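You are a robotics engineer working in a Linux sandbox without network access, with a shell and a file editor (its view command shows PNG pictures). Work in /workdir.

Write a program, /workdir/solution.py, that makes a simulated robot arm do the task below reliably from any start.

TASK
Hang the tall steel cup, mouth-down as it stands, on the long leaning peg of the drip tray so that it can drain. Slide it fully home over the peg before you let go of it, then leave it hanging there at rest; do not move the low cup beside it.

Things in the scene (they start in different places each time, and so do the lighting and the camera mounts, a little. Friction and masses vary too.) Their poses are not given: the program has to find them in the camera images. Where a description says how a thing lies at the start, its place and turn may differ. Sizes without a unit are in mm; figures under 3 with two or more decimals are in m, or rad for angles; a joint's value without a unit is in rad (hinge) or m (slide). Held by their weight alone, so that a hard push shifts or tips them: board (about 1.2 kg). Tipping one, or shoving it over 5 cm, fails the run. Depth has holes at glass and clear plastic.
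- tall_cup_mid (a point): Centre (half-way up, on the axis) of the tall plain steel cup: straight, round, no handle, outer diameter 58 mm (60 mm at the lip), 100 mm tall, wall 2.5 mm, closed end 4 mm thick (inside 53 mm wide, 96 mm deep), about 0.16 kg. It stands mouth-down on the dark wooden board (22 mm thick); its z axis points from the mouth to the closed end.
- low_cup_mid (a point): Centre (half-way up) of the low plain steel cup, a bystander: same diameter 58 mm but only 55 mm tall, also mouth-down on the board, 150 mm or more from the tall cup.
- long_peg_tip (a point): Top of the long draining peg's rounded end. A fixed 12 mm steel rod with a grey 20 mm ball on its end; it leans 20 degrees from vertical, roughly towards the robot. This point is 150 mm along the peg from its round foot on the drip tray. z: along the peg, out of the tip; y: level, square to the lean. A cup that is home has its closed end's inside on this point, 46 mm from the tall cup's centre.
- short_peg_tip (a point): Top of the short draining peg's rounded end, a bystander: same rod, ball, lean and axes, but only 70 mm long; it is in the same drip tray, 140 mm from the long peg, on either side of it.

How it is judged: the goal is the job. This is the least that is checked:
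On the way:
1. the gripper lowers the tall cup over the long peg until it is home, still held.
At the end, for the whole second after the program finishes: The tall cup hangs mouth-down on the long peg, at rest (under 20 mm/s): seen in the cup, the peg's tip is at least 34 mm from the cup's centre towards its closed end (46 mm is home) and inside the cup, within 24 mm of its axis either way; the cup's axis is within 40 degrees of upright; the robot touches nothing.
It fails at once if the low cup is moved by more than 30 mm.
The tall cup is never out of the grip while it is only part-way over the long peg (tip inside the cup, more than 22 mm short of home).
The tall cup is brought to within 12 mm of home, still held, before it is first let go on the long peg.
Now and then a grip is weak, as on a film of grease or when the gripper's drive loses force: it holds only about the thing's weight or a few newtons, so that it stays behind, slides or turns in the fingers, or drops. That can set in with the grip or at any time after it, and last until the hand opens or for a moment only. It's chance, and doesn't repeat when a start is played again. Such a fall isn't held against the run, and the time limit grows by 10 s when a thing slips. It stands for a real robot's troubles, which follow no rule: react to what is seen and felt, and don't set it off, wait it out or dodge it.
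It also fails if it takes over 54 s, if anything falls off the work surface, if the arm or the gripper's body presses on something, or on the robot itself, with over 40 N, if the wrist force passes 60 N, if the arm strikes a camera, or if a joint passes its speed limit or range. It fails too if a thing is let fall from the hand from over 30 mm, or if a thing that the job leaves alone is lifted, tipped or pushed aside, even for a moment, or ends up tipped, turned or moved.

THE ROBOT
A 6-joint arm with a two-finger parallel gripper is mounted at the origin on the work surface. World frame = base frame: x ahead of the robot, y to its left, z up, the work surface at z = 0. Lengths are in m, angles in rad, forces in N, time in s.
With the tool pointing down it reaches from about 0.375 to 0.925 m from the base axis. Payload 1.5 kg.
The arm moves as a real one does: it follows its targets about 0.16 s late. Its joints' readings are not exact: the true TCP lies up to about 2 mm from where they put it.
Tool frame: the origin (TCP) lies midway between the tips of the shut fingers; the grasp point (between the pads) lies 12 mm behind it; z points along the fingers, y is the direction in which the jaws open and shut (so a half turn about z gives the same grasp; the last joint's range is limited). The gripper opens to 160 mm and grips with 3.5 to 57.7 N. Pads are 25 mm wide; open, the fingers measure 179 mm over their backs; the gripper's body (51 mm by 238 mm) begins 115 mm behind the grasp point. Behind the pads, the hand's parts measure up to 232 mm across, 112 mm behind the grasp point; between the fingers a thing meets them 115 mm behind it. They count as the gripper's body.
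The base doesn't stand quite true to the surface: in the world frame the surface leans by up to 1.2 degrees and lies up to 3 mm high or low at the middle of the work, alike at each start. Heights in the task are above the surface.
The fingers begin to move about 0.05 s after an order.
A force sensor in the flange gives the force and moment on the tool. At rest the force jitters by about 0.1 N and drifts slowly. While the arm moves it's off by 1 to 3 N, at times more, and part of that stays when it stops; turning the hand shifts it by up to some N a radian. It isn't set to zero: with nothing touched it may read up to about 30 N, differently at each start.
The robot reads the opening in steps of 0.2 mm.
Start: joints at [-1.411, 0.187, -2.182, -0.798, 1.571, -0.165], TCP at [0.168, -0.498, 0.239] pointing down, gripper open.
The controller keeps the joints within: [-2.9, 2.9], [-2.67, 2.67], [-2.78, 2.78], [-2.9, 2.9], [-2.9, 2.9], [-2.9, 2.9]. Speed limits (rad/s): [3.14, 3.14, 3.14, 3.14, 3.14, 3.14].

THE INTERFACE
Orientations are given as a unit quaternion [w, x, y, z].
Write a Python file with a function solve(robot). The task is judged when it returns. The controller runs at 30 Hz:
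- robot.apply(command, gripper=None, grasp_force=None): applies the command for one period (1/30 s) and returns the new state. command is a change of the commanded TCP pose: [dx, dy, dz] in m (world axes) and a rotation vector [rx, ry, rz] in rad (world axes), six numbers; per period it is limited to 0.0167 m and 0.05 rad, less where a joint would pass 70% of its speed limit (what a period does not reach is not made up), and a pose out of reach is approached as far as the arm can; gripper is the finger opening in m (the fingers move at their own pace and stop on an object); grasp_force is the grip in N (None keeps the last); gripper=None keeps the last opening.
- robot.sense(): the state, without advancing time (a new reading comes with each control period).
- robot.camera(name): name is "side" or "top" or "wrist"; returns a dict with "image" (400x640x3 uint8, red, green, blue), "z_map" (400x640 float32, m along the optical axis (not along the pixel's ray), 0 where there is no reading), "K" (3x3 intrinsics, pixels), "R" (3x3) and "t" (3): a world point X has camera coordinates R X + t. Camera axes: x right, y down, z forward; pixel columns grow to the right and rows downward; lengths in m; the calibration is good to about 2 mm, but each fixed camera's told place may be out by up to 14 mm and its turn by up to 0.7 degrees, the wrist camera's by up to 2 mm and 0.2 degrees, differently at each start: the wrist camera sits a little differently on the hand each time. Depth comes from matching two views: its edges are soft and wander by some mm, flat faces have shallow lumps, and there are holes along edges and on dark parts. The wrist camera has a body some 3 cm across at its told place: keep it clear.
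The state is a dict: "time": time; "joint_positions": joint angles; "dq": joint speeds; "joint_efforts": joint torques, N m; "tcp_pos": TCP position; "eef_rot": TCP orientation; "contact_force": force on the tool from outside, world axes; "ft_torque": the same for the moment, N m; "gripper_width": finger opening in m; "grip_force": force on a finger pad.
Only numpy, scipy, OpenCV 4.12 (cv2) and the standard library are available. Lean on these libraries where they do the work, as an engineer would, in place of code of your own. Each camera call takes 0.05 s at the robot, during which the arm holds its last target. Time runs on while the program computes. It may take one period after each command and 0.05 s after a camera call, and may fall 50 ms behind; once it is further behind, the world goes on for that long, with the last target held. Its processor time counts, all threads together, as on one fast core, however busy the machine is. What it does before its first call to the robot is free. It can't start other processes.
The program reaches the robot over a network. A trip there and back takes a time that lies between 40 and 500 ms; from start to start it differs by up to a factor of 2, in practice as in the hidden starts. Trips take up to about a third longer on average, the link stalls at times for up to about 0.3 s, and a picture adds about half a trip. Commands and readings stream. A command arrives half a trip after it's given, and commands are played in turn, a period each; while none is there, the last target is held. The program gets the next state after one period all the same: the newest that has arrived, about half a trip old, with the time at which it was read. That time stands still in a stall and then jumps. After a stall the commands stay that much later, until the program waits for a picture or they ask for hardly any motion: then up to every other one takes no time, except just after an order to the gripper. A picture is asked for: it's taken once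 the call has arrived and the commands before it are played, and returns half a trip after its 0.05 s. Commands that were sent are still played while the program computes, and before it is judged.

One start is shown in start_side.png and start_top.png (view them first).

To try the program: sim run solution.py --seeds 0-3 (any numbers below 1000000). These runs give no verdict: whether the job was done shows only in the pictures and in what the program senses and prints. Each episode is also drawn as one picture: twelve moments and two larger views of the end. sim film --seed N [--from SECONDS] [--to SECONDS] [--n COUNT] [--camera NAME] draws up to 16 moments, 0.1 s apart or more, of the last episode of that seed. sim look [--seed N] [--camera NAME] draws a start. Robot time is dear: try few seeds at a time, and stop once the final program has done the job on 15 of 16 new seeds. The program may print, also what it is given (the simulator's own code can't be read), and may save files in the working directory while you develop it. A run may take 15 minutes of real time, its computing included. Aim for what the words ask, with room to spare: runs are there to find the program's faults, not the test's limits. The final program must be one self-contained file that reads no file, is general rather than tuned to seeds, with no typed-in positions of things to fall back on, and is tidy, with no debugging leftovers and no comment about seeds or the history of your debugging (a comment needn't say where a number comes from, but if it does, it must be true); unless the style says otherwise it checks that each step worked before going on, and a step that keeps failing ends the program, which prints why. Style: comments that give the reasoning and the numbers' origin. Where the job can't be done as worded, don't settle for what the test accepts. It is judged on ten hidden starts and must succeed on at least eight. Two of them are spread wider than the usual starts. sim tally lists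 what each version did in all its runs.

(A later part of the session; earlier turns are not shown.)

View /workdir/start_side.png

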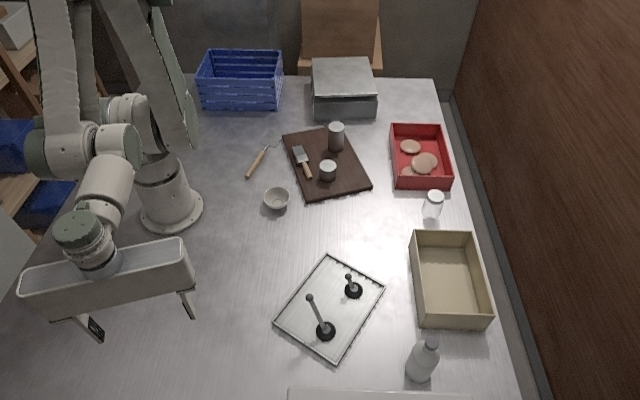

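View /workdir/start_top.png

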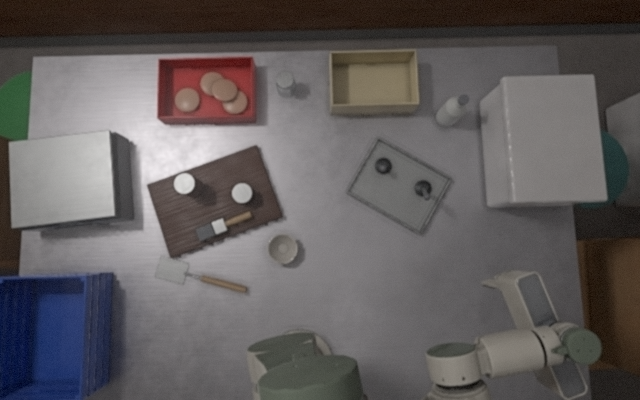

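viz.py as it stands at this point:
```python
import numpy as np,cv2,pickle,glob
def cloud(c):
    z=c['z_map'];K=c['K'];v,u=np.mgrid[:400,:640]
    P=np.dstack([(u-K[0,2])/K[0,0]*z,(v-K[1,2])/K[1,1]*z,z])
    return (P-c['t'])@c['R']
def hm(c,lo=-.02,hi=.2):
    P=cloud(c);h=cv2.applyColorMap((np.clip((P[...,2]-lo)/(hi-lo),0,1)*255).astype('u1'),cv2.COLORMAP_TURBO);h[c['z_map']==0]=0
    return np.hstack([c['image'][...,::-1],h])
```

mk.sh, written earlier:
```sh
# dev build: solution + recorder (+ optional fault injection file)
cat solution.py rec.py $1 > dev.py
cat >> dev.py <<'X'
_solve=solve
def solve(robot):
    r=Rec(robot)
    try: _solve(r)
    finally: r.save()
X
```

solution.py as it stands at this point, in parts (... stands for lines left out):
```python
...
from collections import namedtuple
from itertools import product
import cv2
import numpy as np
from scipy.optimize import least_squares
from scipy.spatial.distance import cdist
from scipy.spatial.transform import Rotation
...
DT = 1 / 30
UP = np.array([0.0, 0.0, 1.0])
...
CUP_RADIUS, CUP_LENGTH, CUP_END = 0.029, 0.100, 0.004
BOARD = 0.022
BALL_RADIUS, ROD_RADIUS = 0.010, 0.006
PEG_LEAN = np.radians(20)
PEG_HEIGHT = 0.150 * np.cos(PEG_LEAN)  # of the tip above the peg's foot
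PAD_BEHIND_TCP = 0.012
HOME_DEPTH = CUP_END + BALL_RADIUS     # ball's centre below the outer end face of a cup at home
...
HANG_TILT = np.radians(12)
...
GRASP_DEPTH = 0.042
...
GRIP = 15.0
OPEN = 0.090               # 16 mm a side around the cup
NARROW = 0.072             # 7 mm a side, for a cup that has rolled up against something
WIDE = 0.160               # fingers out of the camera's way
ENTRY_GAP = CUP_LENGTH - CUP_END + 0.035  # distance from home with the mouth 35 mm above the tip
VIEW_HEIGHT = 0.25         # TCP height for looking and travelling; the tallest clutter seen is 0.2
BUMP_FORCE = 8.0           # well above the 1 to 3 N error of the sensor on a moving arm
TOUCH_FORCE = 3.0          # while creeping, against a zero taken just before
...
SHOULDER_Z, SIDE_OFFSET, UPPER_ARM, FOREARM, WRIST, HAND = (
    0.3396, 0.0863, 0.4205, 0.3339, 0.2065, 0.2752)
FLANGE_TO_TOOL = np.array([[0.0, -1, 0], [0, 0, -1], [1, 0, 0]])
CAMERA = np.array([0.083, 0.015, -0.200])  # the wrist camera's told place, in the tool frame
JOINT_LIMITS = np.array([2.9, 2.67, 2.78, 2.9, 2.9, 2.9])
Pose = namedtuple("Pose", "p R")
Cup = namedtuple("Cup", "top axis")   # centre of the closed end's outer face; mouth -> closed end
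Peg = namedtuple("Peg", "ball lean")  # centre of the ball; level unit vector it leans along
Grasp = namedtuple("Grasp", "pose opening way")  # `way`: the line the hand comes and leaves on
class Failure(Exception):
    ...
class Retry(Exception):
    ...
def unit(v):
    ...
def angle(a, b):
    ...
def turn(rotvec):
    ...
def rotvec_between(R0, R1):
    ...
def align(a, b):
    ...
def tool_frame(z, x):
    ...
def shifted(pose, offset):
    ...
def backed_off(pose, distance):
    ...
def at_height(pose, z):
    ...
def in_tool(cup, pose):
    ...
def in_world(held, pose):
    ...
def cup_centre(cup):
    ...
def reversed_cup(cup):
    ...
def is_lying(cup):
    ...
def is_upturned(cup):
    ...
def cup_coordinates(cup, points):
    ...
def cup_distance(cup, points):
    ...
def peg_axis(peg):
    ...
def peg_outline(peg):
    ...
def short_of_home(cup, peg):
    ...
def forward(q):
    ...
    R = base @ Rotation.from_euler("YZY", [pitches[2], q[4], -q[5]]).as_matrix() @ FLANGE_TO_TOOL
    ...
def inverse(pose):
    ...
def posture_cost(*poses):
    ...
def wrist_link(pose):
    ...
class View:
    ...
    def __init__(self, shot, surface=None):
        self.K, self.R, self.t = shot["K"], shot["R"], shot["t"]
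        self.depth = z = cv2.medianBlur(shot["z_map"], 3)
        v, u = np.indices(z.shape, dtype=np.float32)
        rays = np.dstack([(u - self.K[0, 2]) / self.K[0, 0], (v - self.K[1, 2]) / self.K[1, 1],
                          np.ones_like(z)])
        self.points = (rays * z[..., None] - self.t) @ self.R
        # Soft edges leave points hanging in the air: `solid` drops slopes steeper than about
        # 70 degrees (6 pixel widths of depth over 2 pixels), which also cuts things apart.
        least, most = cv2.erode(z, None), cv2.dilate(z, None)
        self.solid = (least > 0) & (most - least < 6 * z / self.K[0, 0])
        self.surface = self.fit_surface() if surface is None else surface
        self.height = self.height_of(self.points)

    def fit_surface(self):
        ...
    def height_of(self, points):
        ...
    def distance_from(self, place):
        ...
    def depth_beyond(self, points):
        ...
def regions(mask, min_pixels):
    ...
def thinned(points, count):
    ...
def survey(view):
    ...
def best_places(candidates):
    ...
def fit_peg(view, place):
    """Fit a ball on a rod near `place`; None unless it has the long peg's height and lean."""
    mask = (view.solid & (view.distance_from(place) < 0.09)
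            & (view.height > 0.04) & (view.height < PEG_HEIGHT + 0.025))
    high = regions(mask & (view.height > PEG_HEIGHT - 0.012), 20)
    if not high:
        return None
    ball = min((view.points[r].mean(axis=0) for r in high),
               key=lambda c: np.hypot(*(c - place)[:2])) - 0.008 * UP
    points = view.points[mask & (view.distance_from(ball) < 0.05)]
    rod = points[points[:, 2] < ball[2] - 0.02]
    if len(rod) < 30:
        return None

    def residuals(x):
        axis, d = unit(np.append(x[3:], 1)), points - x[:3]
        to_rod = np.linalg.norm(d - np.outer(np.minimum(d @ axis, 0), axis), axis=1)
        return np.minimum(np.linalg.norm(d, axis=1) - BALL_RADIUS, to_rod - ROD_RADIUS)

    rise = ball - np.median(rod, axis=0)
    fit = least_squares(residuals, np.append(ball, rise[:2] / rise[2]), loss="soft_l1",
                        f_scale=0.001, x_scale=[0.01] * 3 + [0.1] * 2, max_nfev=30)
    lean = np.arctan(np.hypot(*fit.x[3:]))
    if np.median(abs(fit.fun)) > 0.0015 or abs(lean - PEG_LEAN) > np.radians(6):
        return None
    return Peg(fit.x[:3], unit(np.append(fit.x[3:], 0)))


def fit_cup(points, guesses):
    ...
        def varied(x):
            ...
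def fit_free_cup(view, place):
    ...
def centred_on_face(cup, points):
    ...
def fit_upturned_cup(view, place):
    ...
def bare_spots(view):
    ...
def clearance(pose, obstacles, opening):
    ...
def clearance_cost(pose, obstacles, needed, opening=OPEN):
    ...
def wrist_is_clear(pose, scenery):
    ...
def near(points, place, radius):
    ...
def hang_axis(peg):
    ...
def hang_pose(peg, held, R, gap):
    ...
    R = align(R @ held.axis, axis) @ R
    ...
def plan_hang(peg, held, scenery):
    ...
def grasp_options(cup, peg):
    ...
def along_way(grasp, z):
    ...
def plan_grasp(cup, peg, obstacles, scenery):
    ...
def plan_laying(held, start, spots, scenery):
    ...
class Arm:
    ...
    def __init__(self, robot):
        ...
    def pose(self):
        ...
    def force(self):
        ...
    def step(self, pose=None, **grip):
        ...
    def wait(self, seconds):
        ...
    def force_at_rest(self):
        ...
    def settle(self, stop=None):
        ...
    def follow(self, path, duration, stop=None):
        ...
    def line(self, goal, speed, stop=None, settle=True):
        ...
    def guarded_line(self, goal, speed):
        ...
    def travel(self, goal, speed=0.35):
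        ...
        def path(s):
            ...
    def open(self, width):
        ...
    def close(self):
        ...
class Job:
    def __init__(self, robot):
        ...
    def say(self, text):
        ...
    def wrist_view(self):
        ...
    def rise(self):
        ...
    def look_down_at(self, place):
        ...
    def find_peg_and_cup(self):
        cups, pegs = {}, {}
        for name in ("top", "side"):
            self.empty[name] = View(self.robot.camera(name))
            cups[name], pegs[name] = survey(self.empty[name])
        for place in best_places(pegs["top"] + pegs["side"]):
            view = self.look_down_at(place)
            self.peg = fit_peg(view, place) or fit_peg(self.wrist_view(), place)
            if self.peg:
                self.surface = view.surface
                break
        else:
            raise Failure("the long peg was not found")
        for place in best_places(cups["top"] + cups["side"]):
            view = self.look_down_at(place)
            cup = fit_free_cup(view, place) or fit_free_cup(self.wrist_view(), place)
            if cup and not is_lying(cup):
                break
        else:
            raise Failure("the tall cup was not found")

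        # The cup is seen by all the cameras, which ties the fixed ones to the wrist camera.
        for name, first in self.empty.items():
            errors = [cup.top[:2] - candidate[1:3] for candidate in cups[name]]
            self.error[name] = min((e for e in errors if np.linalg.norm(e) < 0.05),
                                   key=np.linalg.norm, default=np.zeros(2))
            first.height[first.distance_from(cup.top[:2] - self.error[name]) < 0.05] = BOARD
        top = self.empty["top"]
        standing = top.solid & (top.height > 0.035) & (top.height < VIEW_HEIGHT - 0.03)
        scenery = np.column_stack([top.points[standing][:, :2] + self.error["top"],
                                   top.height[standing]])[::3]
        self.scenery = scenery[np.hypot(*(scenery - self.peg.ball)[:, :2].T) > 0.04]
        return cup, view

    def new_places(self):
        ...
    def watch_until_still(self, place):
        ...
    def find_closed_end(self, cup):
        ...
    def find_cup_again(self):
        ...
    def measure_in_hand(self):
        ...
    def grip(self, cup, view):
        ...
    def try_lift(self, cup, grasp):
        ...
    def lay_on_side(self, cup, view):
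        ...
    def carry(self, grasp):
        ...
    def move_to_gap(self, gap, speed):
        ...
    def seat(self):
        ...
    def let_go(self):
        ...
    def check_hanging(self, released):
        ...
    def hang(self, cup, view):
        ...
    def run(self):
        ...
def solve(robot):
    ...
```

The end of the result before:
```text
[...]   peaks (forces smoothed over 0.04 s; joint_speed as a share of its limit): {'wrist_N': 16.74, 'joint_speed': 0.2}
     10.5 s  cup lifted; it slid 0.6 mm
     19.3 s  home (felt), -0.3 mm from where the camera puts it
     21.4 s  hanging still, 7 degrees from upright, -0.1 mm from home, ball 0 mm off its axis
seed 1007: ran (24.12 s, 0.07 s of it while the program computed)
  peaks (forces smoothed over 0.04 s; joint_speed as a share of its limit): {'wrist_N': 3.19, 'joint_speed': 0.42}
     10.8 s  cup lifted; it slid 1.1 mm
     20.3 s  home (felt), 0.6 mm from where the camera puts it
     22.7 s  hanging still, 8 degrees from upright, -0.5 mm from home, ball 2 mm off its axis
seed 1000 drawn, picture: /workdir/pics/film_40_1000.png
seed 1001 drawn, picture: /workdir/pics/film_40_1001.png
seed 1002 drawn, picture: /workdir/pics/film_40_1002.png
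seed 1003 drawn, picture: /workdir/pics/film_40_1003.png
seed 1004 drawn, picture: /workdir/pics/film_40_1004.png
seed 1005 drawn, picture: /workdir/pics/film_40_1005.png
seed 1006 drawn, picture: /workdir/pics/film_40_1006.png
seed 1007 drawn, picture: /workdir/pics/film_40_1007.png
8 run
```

```bash
cd /workdir; sim run solution.py --seeds 1008-1015 | grep -v -e printed
```

```text
seed 1008: ran (23.73 s, 0.09 s of it while the program computed)
  peaks (forces smoothed over 0.04 s; joint_speed as a share of its limit): {'wrist_N': 15.96, 'joint_speed': 0.26}
     11.2 s  cup lifted; it slid -0.1 mm
     20.1 s  home (felt), -0.3 mm from where the camera puts it
     22.4 s  hanging still, 7 degrees from upright, -0.0 mm from home, ball 1 mm off its axis
seed 1009: ran (23.41 s, 0.06 s of it while the program computed)
  peaks (forces smoothed over 0.04 s; joint_speed as a share of its limit): {'wrist_N': 20.65, 'joint_speed': 0.41}
     10.4 s  cup lifted; it slid -0.4 mm
     19.6 s  home (felt), 0.6 mm from where the camera puts it
     22.0 s  hanging still, 7 degrees from upright, 0.9 mm from home, ball 2 mm off its axis
seed 1010: ran (24.26 s, 0.06 s of it while the program computed)
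  peaks (forces smoothed over 0.04 s; joint_speed as a share of its limit): {'wrist_N': 14.1, 'joint_speed': 0.24}
     11.4 s  cup lifted; it slid -0.4 mm
     20.6 s  home (felt), 0.8 mm from where the camera puts it
     22.9 s  hanging still, 7 degrees from upright, 0.5 mm from home, ball 2 mm off its axis
seed 1011: ran (26.32 s, 0.07 s of it while the program computed)
  peaks (forces smoothed over 0.04 s; joint_speed as a share of its limit): {'wrist_N': 12.15, 'joint_speed': 0.24}
     11.5 s  cup lifted; it slid -0.1 mm
     22.6 s  home (felt), 0.1 mm from where the camera puts it
     24.9 s  hanging still, 8 degrees from upright, 0.0 mm from home, ball 1 mm off its axis
seed 1012: ran (24.42 s, 0.07 s of it while the program computed)
  peaks (forces smoothed over 0.04 s; joint_speed as a share of its limit): {'wrist_N': 12.62, 'joint_speed': 0.18}
     10.9 s  cup lifted; it slid -0.3 mm
     20.8 s  home (felt), -0.1 mm from where the camera puts it
     23.1 s  hanging still, 7 degrees from upright, -0.2 mm from home, ball 1 mm off its axis
seed 1013: ran (7.02 s)
  peaks (forces smoothed over 0.04 s; joint_speed as a share of its limit): {'wrist_N': 2.81, 'joint_speed': 0.33}
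      5.7 s  giving up: the long peg was not found
seed 1014: ran (22.92 s, 0.06 s of it while the program computed)
  peaks (forces smoothed over 0.04 s; joint_speed as a share of its limit): {'wrist_N': 10.35, 'joint_speed': 0.25}
     10.6 s  cup lifted; it slid 0.1 mm
     19.5 s  home (felt), -0.1 mm from where the camera puts it
     21.6 s  hanging still, 8 degrees from upright, 0.2 mm from home, ball 2 mm off its axis
seed 1015: ran (24.63 s, 0.06 s of it while the program computed)
  peaks (forces smoothed over 0.04 s; joint_speed as a share of its limit): {'wrist_N': 10.62, 'joint_speed': 0.21}
     11.0 s  cup lifted; it slid -1.0 mm
     21.1 s  home (felt), 0.6 mm from where the camera puts it
     23.3 s  hanging still, 9 degrees from upright, -0.1 mm from home, ball 0 mm off its axis
seed 1008 drawn, picture: /workdir/pics/film_48_1008.png
seed 1009 drawn, picture: /workdir/pics/film_48_1009.png
seed 1010 drawn, picture: /workdir/pics/film_48_1010.png
seed 1011 drawn, picture: /workdir/pics/film_48_1011.png
seed 1012 drawn, picture: /workdir/pics/film_48_1012.png
seed 1013 drawn, picture: /workdir/pics/film_48_1013.png
seed 1014 drawn, picture: /workdir/pics/film_48_1014.png
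seed 1015 drawn, picture: /workdir/pics/film_48_1015.png
8 run
```

```bash
cd /workdir; sh mk.sh; sim run dev.py --seeds 1013 | tee out.txt; f=$(grep -o 'd/r[0-9]*.pkl' out.txt); python3 - <<E
from solution import *
from viz import hm
import pickle
np.set_printoptions(precision=4,suppress=True)
S,C=pickle.load(open('$f','rb'))
for n,c,s in C[:2]: v=View(c);print(n,v.surface,np.array(sorted(survey(v)[1])))
for n,c,s in C[2:]: print(s['tcp_pos'],View(c).surface)
cv2.imwrite('m.png',np.vstack([hm(c) for n,c,s in C[:4]]))
E
```

View /workdir/m.png

```text
seed 1013: ran (7.02 s)
  peaks (forces smoothed over 0.04 s; joint_speed as a share of its limit): {'wrist_N': 2.81, 'joint_speed': 0.33}
  printed:
      5.7 s  giving up: the long peg was not found
    LOG /workdir/d/r215429705.pkl
seed 1013 drawn, picture: /workdir/pics/film_49_1013.png
1 run
top [-0.      0.006   0.0127] [[ 0.0051  0.5349 -0.3623  0.1388]
 [ 0.0329  0.6981 -0.4878  0.1657]]
side [-0.0038  0.0024 -0.0101] [[ 0.0036  0.5258 -0.3665  0.1396]
 [ 0.0312  0.692  -0.4963  0.167 ]]
[ 0.5261 -0.3682  0.2513] [0.004  0.0065 0.0005]
[ 0.5261 -0.3682  0.2513] [0.004  0.0064 0.0005]
[ 0.666  -0.4776  0.2491] [0.0033 0.0125 0.0031]
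[ 0.6663 -0.4778  0.2499] [0.0032 0.0125 0.0032]
```

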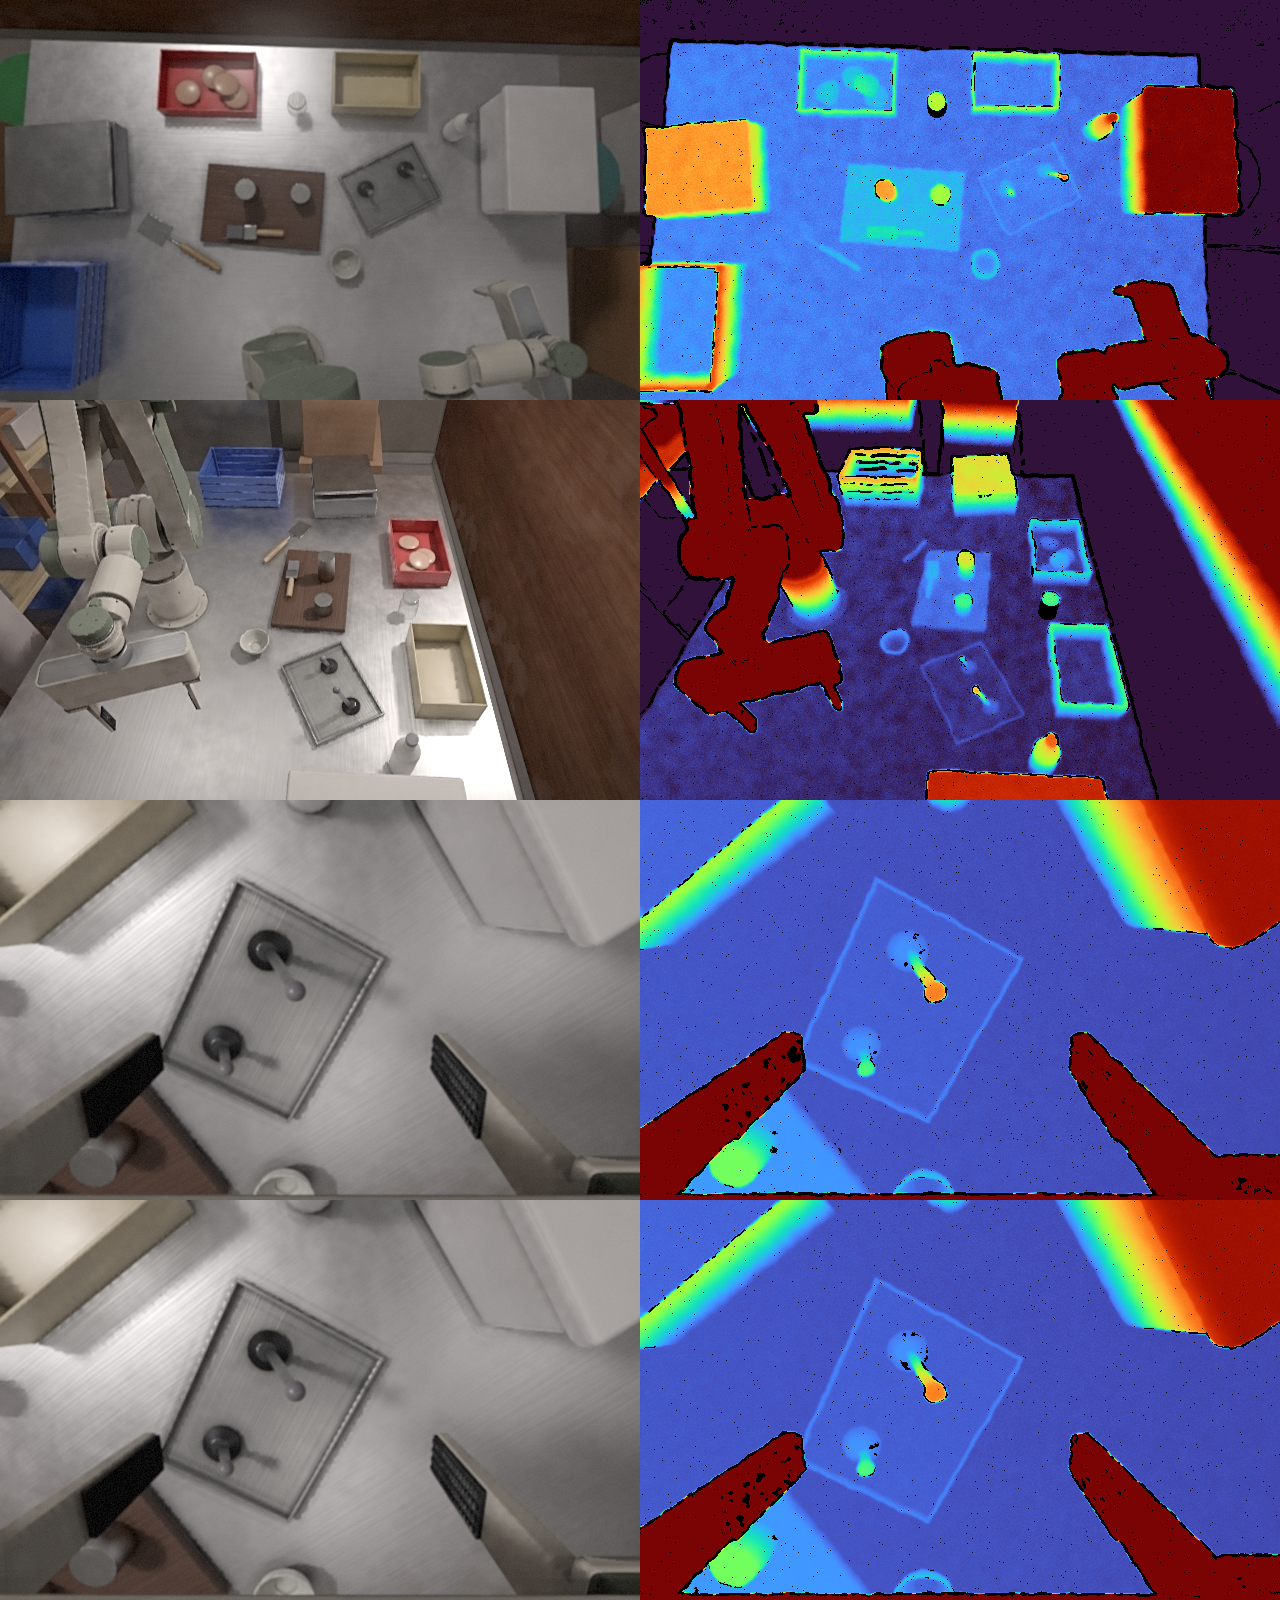

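```bash
cd /workdir; cat > t8.py <<'E'
from solution import *
import pickle,glob
seen=set()
for f in sorted(glob.glob('d/r*')):
  S,C=pickle.load(open(f,'rb'));pl=C[2][2]['tcp_pos'];k=tuple((pl[:2]*100).round())
  if k in seen:continue
  seen.add(k);o=[]
  for sl in (6,10,14):
    v=View(C[2][1]);z=v.depth;a,b=cv2.erode(z,None),cv2.dilate(z,None);v.solid=(a>0)&(b-a<sl*z/v.K[0,0])
    n=(v.solid&(v.distance_from(pl)<.06)&(v.height>.04)&(v.height<.115)).sum();p=fit_peg(v,pl)
    o.append('%4d %s'%(n,p and '%s %6.1f'%((p.ball*1e3).round(1),np.degrees(np.arctan2(-p.lean[1],-p.lean[0])))))
  print(*o,sep=' | ')
E
python3 t8.py
```

```text
 176 [ 577.7 -259.4  136.5]   -0.8 |  263 [ 577.7 -259.4  136.4]   -0.5 |  281 [ 577.7 -259.4  136.4]   -0.4
 203 [ 463.4 -250.6  136. ]  -37.5 |  273 [ 463.5 -250.6  136. ]  -37.9 |  292 [ 463.5 -250.6  135.9]  -38.1
 152 [ 493.7 -371.8  134.7]   -3.8 |  228 [ 493.7 -371.7  134.7]   -3.1 |  244 [ 493.7 -371.6  134.7]   -3.0
 136 [ 453.5 -401.6  133.4]  -29.4 |  228 [ 453.5 -401.8  133.3]  -28.7 |  251 [ 453.5 -401.8  133.3]  -28.6
 153 [ 475.9 -115.3  136.5]   17.7 |  231 [ 475.8 -115.5  136.5]   18.5 |  258 [ 475.7 -115.6  136.5]   19.3
 142 [ 427.8 -214.7  136.1]    5.6 |  223 [ 427.7 -214.8  136. ]    6.1 |  243 [ 427.7 -214.8  136. ]    6.0
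  71 [ 506.1 -323.6  136.6]   30.0 |  188 [ 506.1 -323.6  136.6]   29.4 |  200 [ 506.1 -323.7  136.5]   29.7
 118 [ 543.8 -128.1  136.7]   16.6 |  202 [ 543.9 -127.9  136.7]   15.1 |  220 [ 543.9 -127.8  136.7]   14.9
 136 [ 522.9 -269.1  134.3]  -28.1 |  235 [ 522.8 -269.2  134.2]  -27.8 |  254 [ 522.8 -269.3  134.2]  -27.5
 164 [ 594.9 -387.5  135.3]    1.7 |  247 [ 594.8 -387.6  135.3]    2.1 |  266 [ 594.8 -387.5  135.3]    1.8
 173 [ 475.9 -256.1  135.6]   -2.8 |  264 [ 475.9 -256.2  135.6]   -2.0 |  281 [ 475.9 -256.2  135.6]   -1.8
 171 [ 427.5 -215.2  136.1]    6.5 |  255 [ 427.5 -215.2  136.1]    6.8 |  281 [ 427.5 -215.2  136.1]    6.9
 167 [ 536.6 -174.4  134.3]   -2.2 |  245 [ 536.5 -174.3  134.3]   -2.6 |  267 [ 536.5 -174.3  134.3]   -2.5
 142 [ 577.7 -340.9  135.9]    6.8 |  260 [ 577.8 -340.8  135.9]    5.4 |  280 [ 577.7 -340.7  135.9]    5.4
 132 [ 573.2 -150.3  135.7]   -6.4 |  238 [ 573.2 -150.2  135.7]   -6.5 |  266 [ 573.2 -150.2  135.7]   -6.5
 170 [ 573.  -115.8  136.8]   -2.8 |  244 [ 573.1 -115.8  136.8]   -3.1 |  272 [ 573.1 -115.7  136.8]   -3.5
 125 [ 488.6 -186.8  137.3]    7.1 |  198 [ 488.5 -187.   137.3]    8.0 |  218 [ 488.5 -187.1  137.3]    8.6
  23 None |  175 [ 539.3 -365.1  135.6]   27.3 |  191 [ 539.4 -365.1  135.5]   27.3
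```

```bash
cd /workdir; python3 - <<'E'
exec(open('ed.py').read())
rep("        self.solid = (least > 0) & (most - least < 6 * z / self.K[0, 0])\n",
"""        self.slope = np.where(least > 0, (most - least) * self.K[0, 0] / np.maximum(z, 0.01), np.inf)
        self.solid = self.slope < 6
""".replace("self.slope = np.where(least > 0, (most - least) * self.K[0, 0] / np.maximum(z, 0.01), np.inf)","pixel_width = np.maximum(z, 0.01) / self.K[0, 0]\n        self.slope = np.where(least > 0, (most - least) / pixel_width, np.inf)"))
rep('''    mask = (view.solid & (view.distance_from(place) < 0.09)
''','''    # From above the rod is seen nearly end-on, so slopes up to 80 degrees are kept.
    mask = ((view.slope < 12) & (view.distance_from(place) < 0.09)
''')
rep('''        for place in best_places(pegs["top"] + pegs["side"]):
            view = self.look_down_at(place)
            self.peg = fit_peg(view, place) or fit_peg(self.wrist_view(), place)
''','''        # The peg leans towards the robot: a second look from further out shows more of its rod.
        for place, beyond in product(best_places(pegs["top"] + pegs["side"]), (0.02, 0.08)):
            view = self.look_down_at(place + beyond * unit(place * [1, 1, 0]))
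            self.peg = fit_peg(view, place)
''')
save()
E
sim run solution.py --seeds 1013 | grep -v printed; sim run solution.py --seeds 2000-2007 | grep -v -e printed -e drawn
```

```text
seed 1013: ran (25.61 s, 0.08 s of it while the program computed)
  peaks (forces smoothed over 0.04 s; joint_speed as a share of its limit): {'wrist_N': 12.11, 'joint_speed': 0.26}
     11.9 s  cup lifted; it slid -0.3 mm
     22.0 s  home (felt), 0.1 mm from where the camera puts it
     24.2 s  hanging still, 8 degrees from upright, 0.2 mm from home, ball 1 mm off its axis
seed 1013 drawn, picture: /workdir/pics/film_50_1013.png
1 run
seed 2000: ran (23.78 s, 0.07 s of it while the program computed)
  peaks (forces smoothed over 0.04 s; joint_speed as a share of its limit): {'wrist_N': 16.36, 'joint_speed': 0.21}
     10.5 s  cup lifted; it slid -0.3 mm
     20.3 s  home (felt), 0.0 mm from where the camera puts it
     22.4 s  hanging still, 8 degrees from upright, -0.0 mm from home, ball 1 mm off its axis
seed 2001: ran (25.01 s, 0.09 s of it while the program computed)
  peaks (forces smoothed over 0.04 s; joint_speed as a share of its limit): {'wrist_N': 15.93, 'joint_speed': 0.23}
     11.3 s  cup lifted; it slid -0.9 mm
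     21.3 s  home (felt), 0.5 mm from where the camera puts it
     23.6 s  hanging still, 8 degrees from upright, 0.3 mm from home, ball 2 mm off its axis
seed 2002: ran (24.57 s, 0.07 s of it while the program computed)
  peaks (forces smoothed over 0.04 s; joint_speed as a share of its limit): {'wrist_N': 28.24, 'joint_speed': 0.24}
     11.0 s  cup lifted; it slid -0.2 mm
     20.8 s  home (felt), 0.5 mm from where the camera puts it
     23.2 s  hanging still, 9 degrees from upright, 0.1 mm from home, ball 3 mm off its axis
seed 2003: ran (24.62 s, 0.07 s of it while the program computed)
  peaks (forces smoothed over 0.04 s; joint_speed as a share of its limit): {'wrist_N': 11.2, 'joint_speed': 0.22}
     11.5 s  cup lifted; it slid -0.3 mm
     21.1 s  home (felt), 0.5 mm from where the camera puts it
     23.3 s  hanging still, 8 degrees from upright, 0.5 mm from home, ball 3 mm off its axis
seed 2004: ran (26.38 s, 0.07 s of it while the program computed)
  peaks (forces smoothed over 0.04 s; joint_speed as a share of its limit): {'wrist_N': 11.33, 'joint_speed': 0.24}
     12.2 s  cup lifted; it slid 0.0 mm
     22.8 s  home (felt), 0.3 mm from where the camera puts it
     25.0 s  hanging still, 8 degrees from upright, 0.3 mm from home, ball 3 mm off its axis
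seed 2005: ran (26.37 s, 0.07 s of it while the program computed)
  peaks (forces smoothed over 0.04 s; joint_speed as a share of its limit): {'wrist_N': 11.94, 'joint_speed': 0.19}
     12.0 s  cup lifted; it slid 0.0 mm
     22.5 s  home (felt), 0.5 mm from where the camera puts it
     25.0 s  hanging still, 8 degrees from upright, 0.3 mm from home, ball 2 mm off its axis
seed 2006: ran (25.26 s, 0.08 s of it while the program computed)
  peaks (forces smoothed over 0.04 s; joint_speed as a share of its limit): {'wrist_N': 10.99, 'joint_speed': 0.18}
     11.7 s  cup lifted; it slid 0.2 mm
     21.8 s  home (felt), 0.3 mm from where the camera puts it
     23.9 s  hanging still, 6 degrees from upright, 0.3 mm from home, ball 0 mm off its axis
seed 2007: ran (23.42 s, 0.07 s of it while the program computed)
  peaks (forces smoothed over 0.04 s; joint_speed as a share of its limit): {'wrist_N': 13.91, 'joint_speed': 0.21}
     10.7 s  cup lifted; it slid 0.1 mm
     19.7 s  home (felt), -0.1 mm from where the camera puts it
     22.1 s  hanging still, 7 degrees from upright, -0.1 mm from home, ball 2 mm off its axis
8 run
```

```bash
cd /workdir; sim run solution.py --seeds 2008-2015 | grep -v -e printed -e drawn; sim tally solution.py; python3 -c "
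import cv2,glob,numpy as np
F=sorted(glob.glob('pics/film_*_20[01][0-9].png'),key=lambda f:f[-8:])
I=[cv2.resize(cv2.imread(f)[675:],None,fx=.5,fy=.5) for f in F]
I+=[I[0]*0]*2
cv2.imwrite('m.png',np.vstack([np.hstack(I[i:i+3]) for i in range(0,18,3)]))"
```

View /workdir/m.png

```text
seed 2008: ran (25.91 s, 0.07 s of it while the program computed)
  peaks (forces smoothed over 0.04 s; joint_speed as a share of its limit): {'wrist_N': 12.27, 'joint_speed': 0.23}
     11.9 s  cup lifted; it slid -0.5 mm
     22.4 s  home (felt), 0.3 mm from where the camera puts it
     24.6 s  hanging still, 9 degrees from upright, 0.0 mm from home, ball 1 mm off its axis
seed 2009: ran (24.41 s, 0.07 s of it while the program computed)
  peaks (forces smoothed over 0.04 s; joint_speed as a share of its limit): {'wrist_N': 11.21, 'joint_speed': 0.18}
     11.0 s  cup lifted; it slid -0.1 mm
     20.8 s  home (felt), -0.0 mm from where the camera puts it
     23.1 s  hanging still, 10 degrees from upright, -0.3 mm from home, ball 3 mm off its axis
seed 2010: ran (24.97 s, 0.07 s of it while the program computed)
  peaks (forces smoothed over 0.04 s; joint_speed as a share of its limit): {'wrist_N': 18.55, 'joint_speed': 0.29}
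     11.0 s  cup lifted; it slid -0.4 mm
     21.5 s  home (felt), 0.3 mm from where the camera puts it
     23.6 s  hanging still, 9 degrees from upright, 0.0 mm from home, ball 1 mm off its axis
seed 2011: ran (24.22 s, 0.06 s of it while the program computed)
  peaks (forces smoothed over 0.04 s; joint_speed as a share of its limit): {'wrist_N': 13.26, 'joint_speed': 0.21}
     11.1 s  cup lifted; it slid 0.5 mm
     20.7 s  home (felt), 0.2 mm from where the camera puts it
     22.9 s  hanging still, 7 degrees from upright, 0.3 mm from home, ball 3 mm off its axis
seed 2012: ran (25.92 s, 0.07 s of it while the program computed)
  peaks (forces smoothed over 0.04 s; joint_speed as a share of its limit): {'wrist_N': 11.72, 'joint_speed': 0.2}
     11.6 s  cup lifted; it slid -0.3 mm
     22.3 s  home (felt), 0.2 mm from where the camera puts it
     24.5 s  hanging still, 7 degrees from upright, -0.1 mm from home, ball 1 mm off its axis
seed 2013: ran (26.61 s, 0.06 s of it while the program computed)
  peaks (forces smoothed over 0.04 s; joint_speed as a share of its limit): {'wrist_N': 12.05, 'joint_speed': 0.31}
     12.7 s  cup lifted; it slid -0.3 mm
     22.6 s  home (felt), 0.2 mm from where the camera puts it
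     25.2 s  hanging still, 7 degrees from upright, 0.2 mm from home, ball 4 mm off its axis
seed 2014: ran (24.51 s, 0.06 s of it while the program computed)
  peaks (forces smoothed over 0.04 s; joint_speed as a share of its limit): {'wrist_N': 13.9, 'joint_speed': 0.22}
     11.4 s  cup lifted; it slid -1.2 mm
     20.9 s  home (felt), 1.1 mm from where the camera puts it
     23.1 s  hanging still, 8 degrees from upright, 0.4 mm from home, ball 3 mm off its axis
seed 2015: ran (27.21 s, 0.07 s of it while the program computed)
  peaks (forces smoothed over 0.04 s; joint_speed as a share of its limit): {'wrist_N': 9.88, 'joint_speed': 0.23}
     12.9 s  cup lifted; it slid -0.4 mm
     23.5 s  home (felt), 0.3 mm from where the camera puts it
     25.8 s  hanging still, 7 degrees from upright, 0.3 mm from home, ball 2 mm off its axis
8 run
versions 1-3: 7 runs
version 4, dev.py: 8 runs, on seeds 3-10; peak wrist force 19 N, highest fall 0 mm, largest shift of a thing to be left alone 0 mm
version 5, drop_test.py: 4 runs, on seeds 0-3; peak wrist force 4 N, highest fall 147 mm, largest shift of a thing to be left alone 3 mm
version 6, drop_test.py: 4 runs, on seeds 0-3; peak wrist force 12 N, highest fall 141 mm, largest shift of a thing to be left alone 0 mm
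version 7, drop_test.py: 4 runs, on seeds 0-3; peak wrist force 10 N, highest fall 130 mm, largest shift of a thing to be left alone 0 mm
version 8, drop_test.py: 1 runs, on seeds 11; peak wrist force 11 N, highest fall 0 mm, largest shift of a thing to be left alone 0 mm
version 9, drop_test.py: 1 runs, on seeds 12; peak wrist force 22 N, highest fall 22 mm, largest shift of a thing to be left alone 0 mm
version 10, drop_test.py: 1 runs, on seeds 13; peak wrist force 17 N, highest fall 36 mm, largest shift of a thing to be left alone 0 mm
version 11, drop_test.py: 1 runs, on seeds 14; peak wrist force 14 N, highest fall 0 mm, largest shift of a thing to be left alone 0 mm
version 12, drop_test.py: 1 runs, on seeds 15; peak wrist force 28 N, highest fall 8 mm, largest shift of a thing to be left alone 0 mm
version 13, solution.py: 16 runs, on seeds 1000-1015; peak wrist force 23 N, highest fall 0 mm, largest shift of a thing to be left alone 0 mm
version 14, dev.py: 1 runs, on seeds 1013; peak wrist force 3 N, highest fall 0 mm, largest shift of a thing to be left alone 0 mm
version 15, solution.py as it stands: 17 runs, on seeds 1013,2000-2015; peak wrist force 28 N, highest fall 0 mm, largest shift of a thing to be left alone 0 mm
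```

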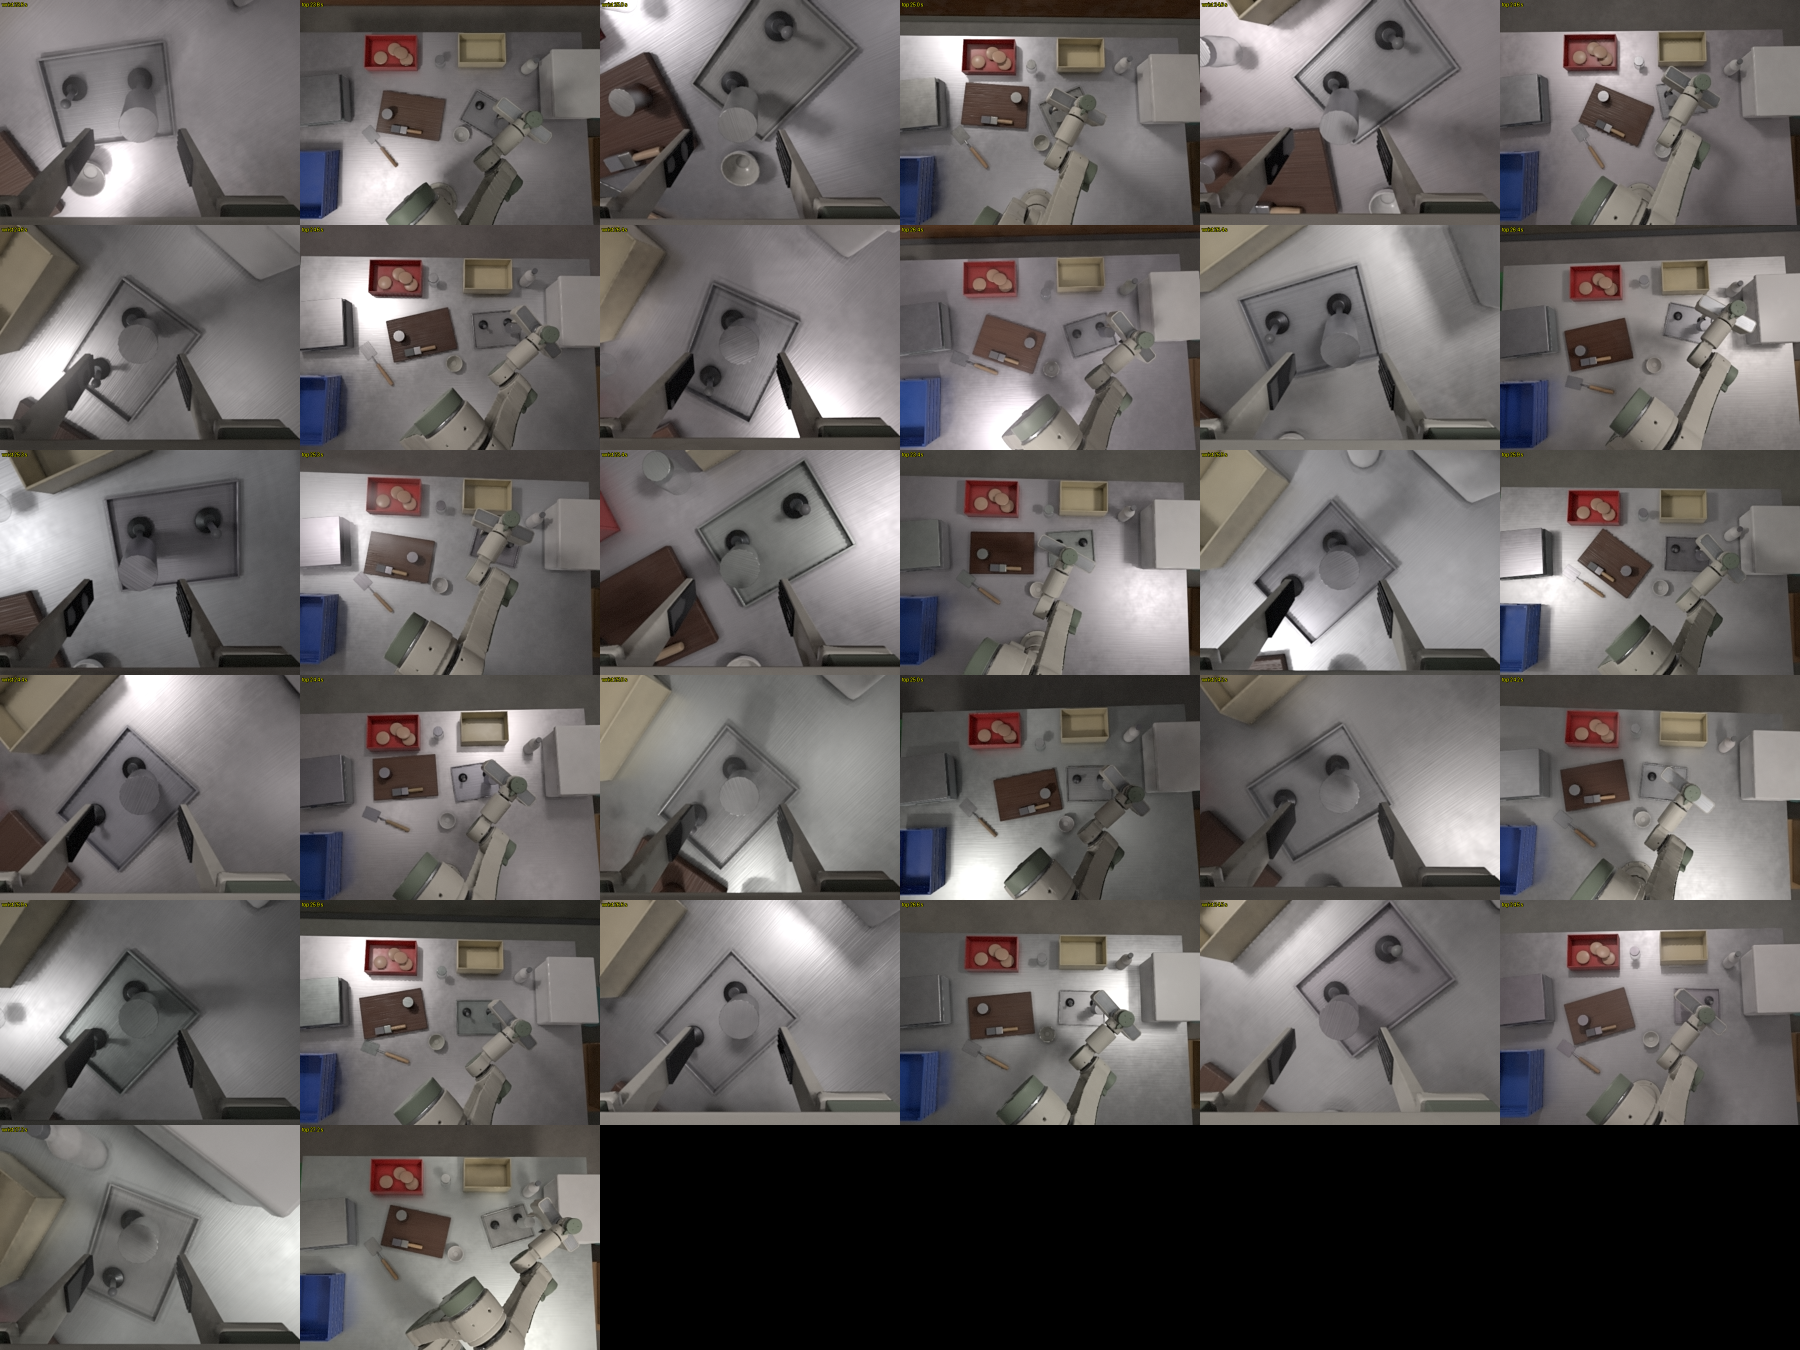

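```bash
cd /workdir; rm -rf d __pycache__ t?.py i1.py inj.py drop_test.py dev.py probe.py base.py rec.py kin.py viz.py show.py ed.py mk.sh m*.png out.txt cases.pkl; ls; grep -n -i "seed\|debug\|open(\"" solution.py; sim tally solution.py | tail -1
```

```text
pics
solution.py
start_side.png
start_top.png
version 15, solution.py as it stands: 17 runs, on seeds 1013,2000-2015; peak wrist force 28 N, highest fall 0 mm, largest shift of a thing to be left alone 0 mm
```

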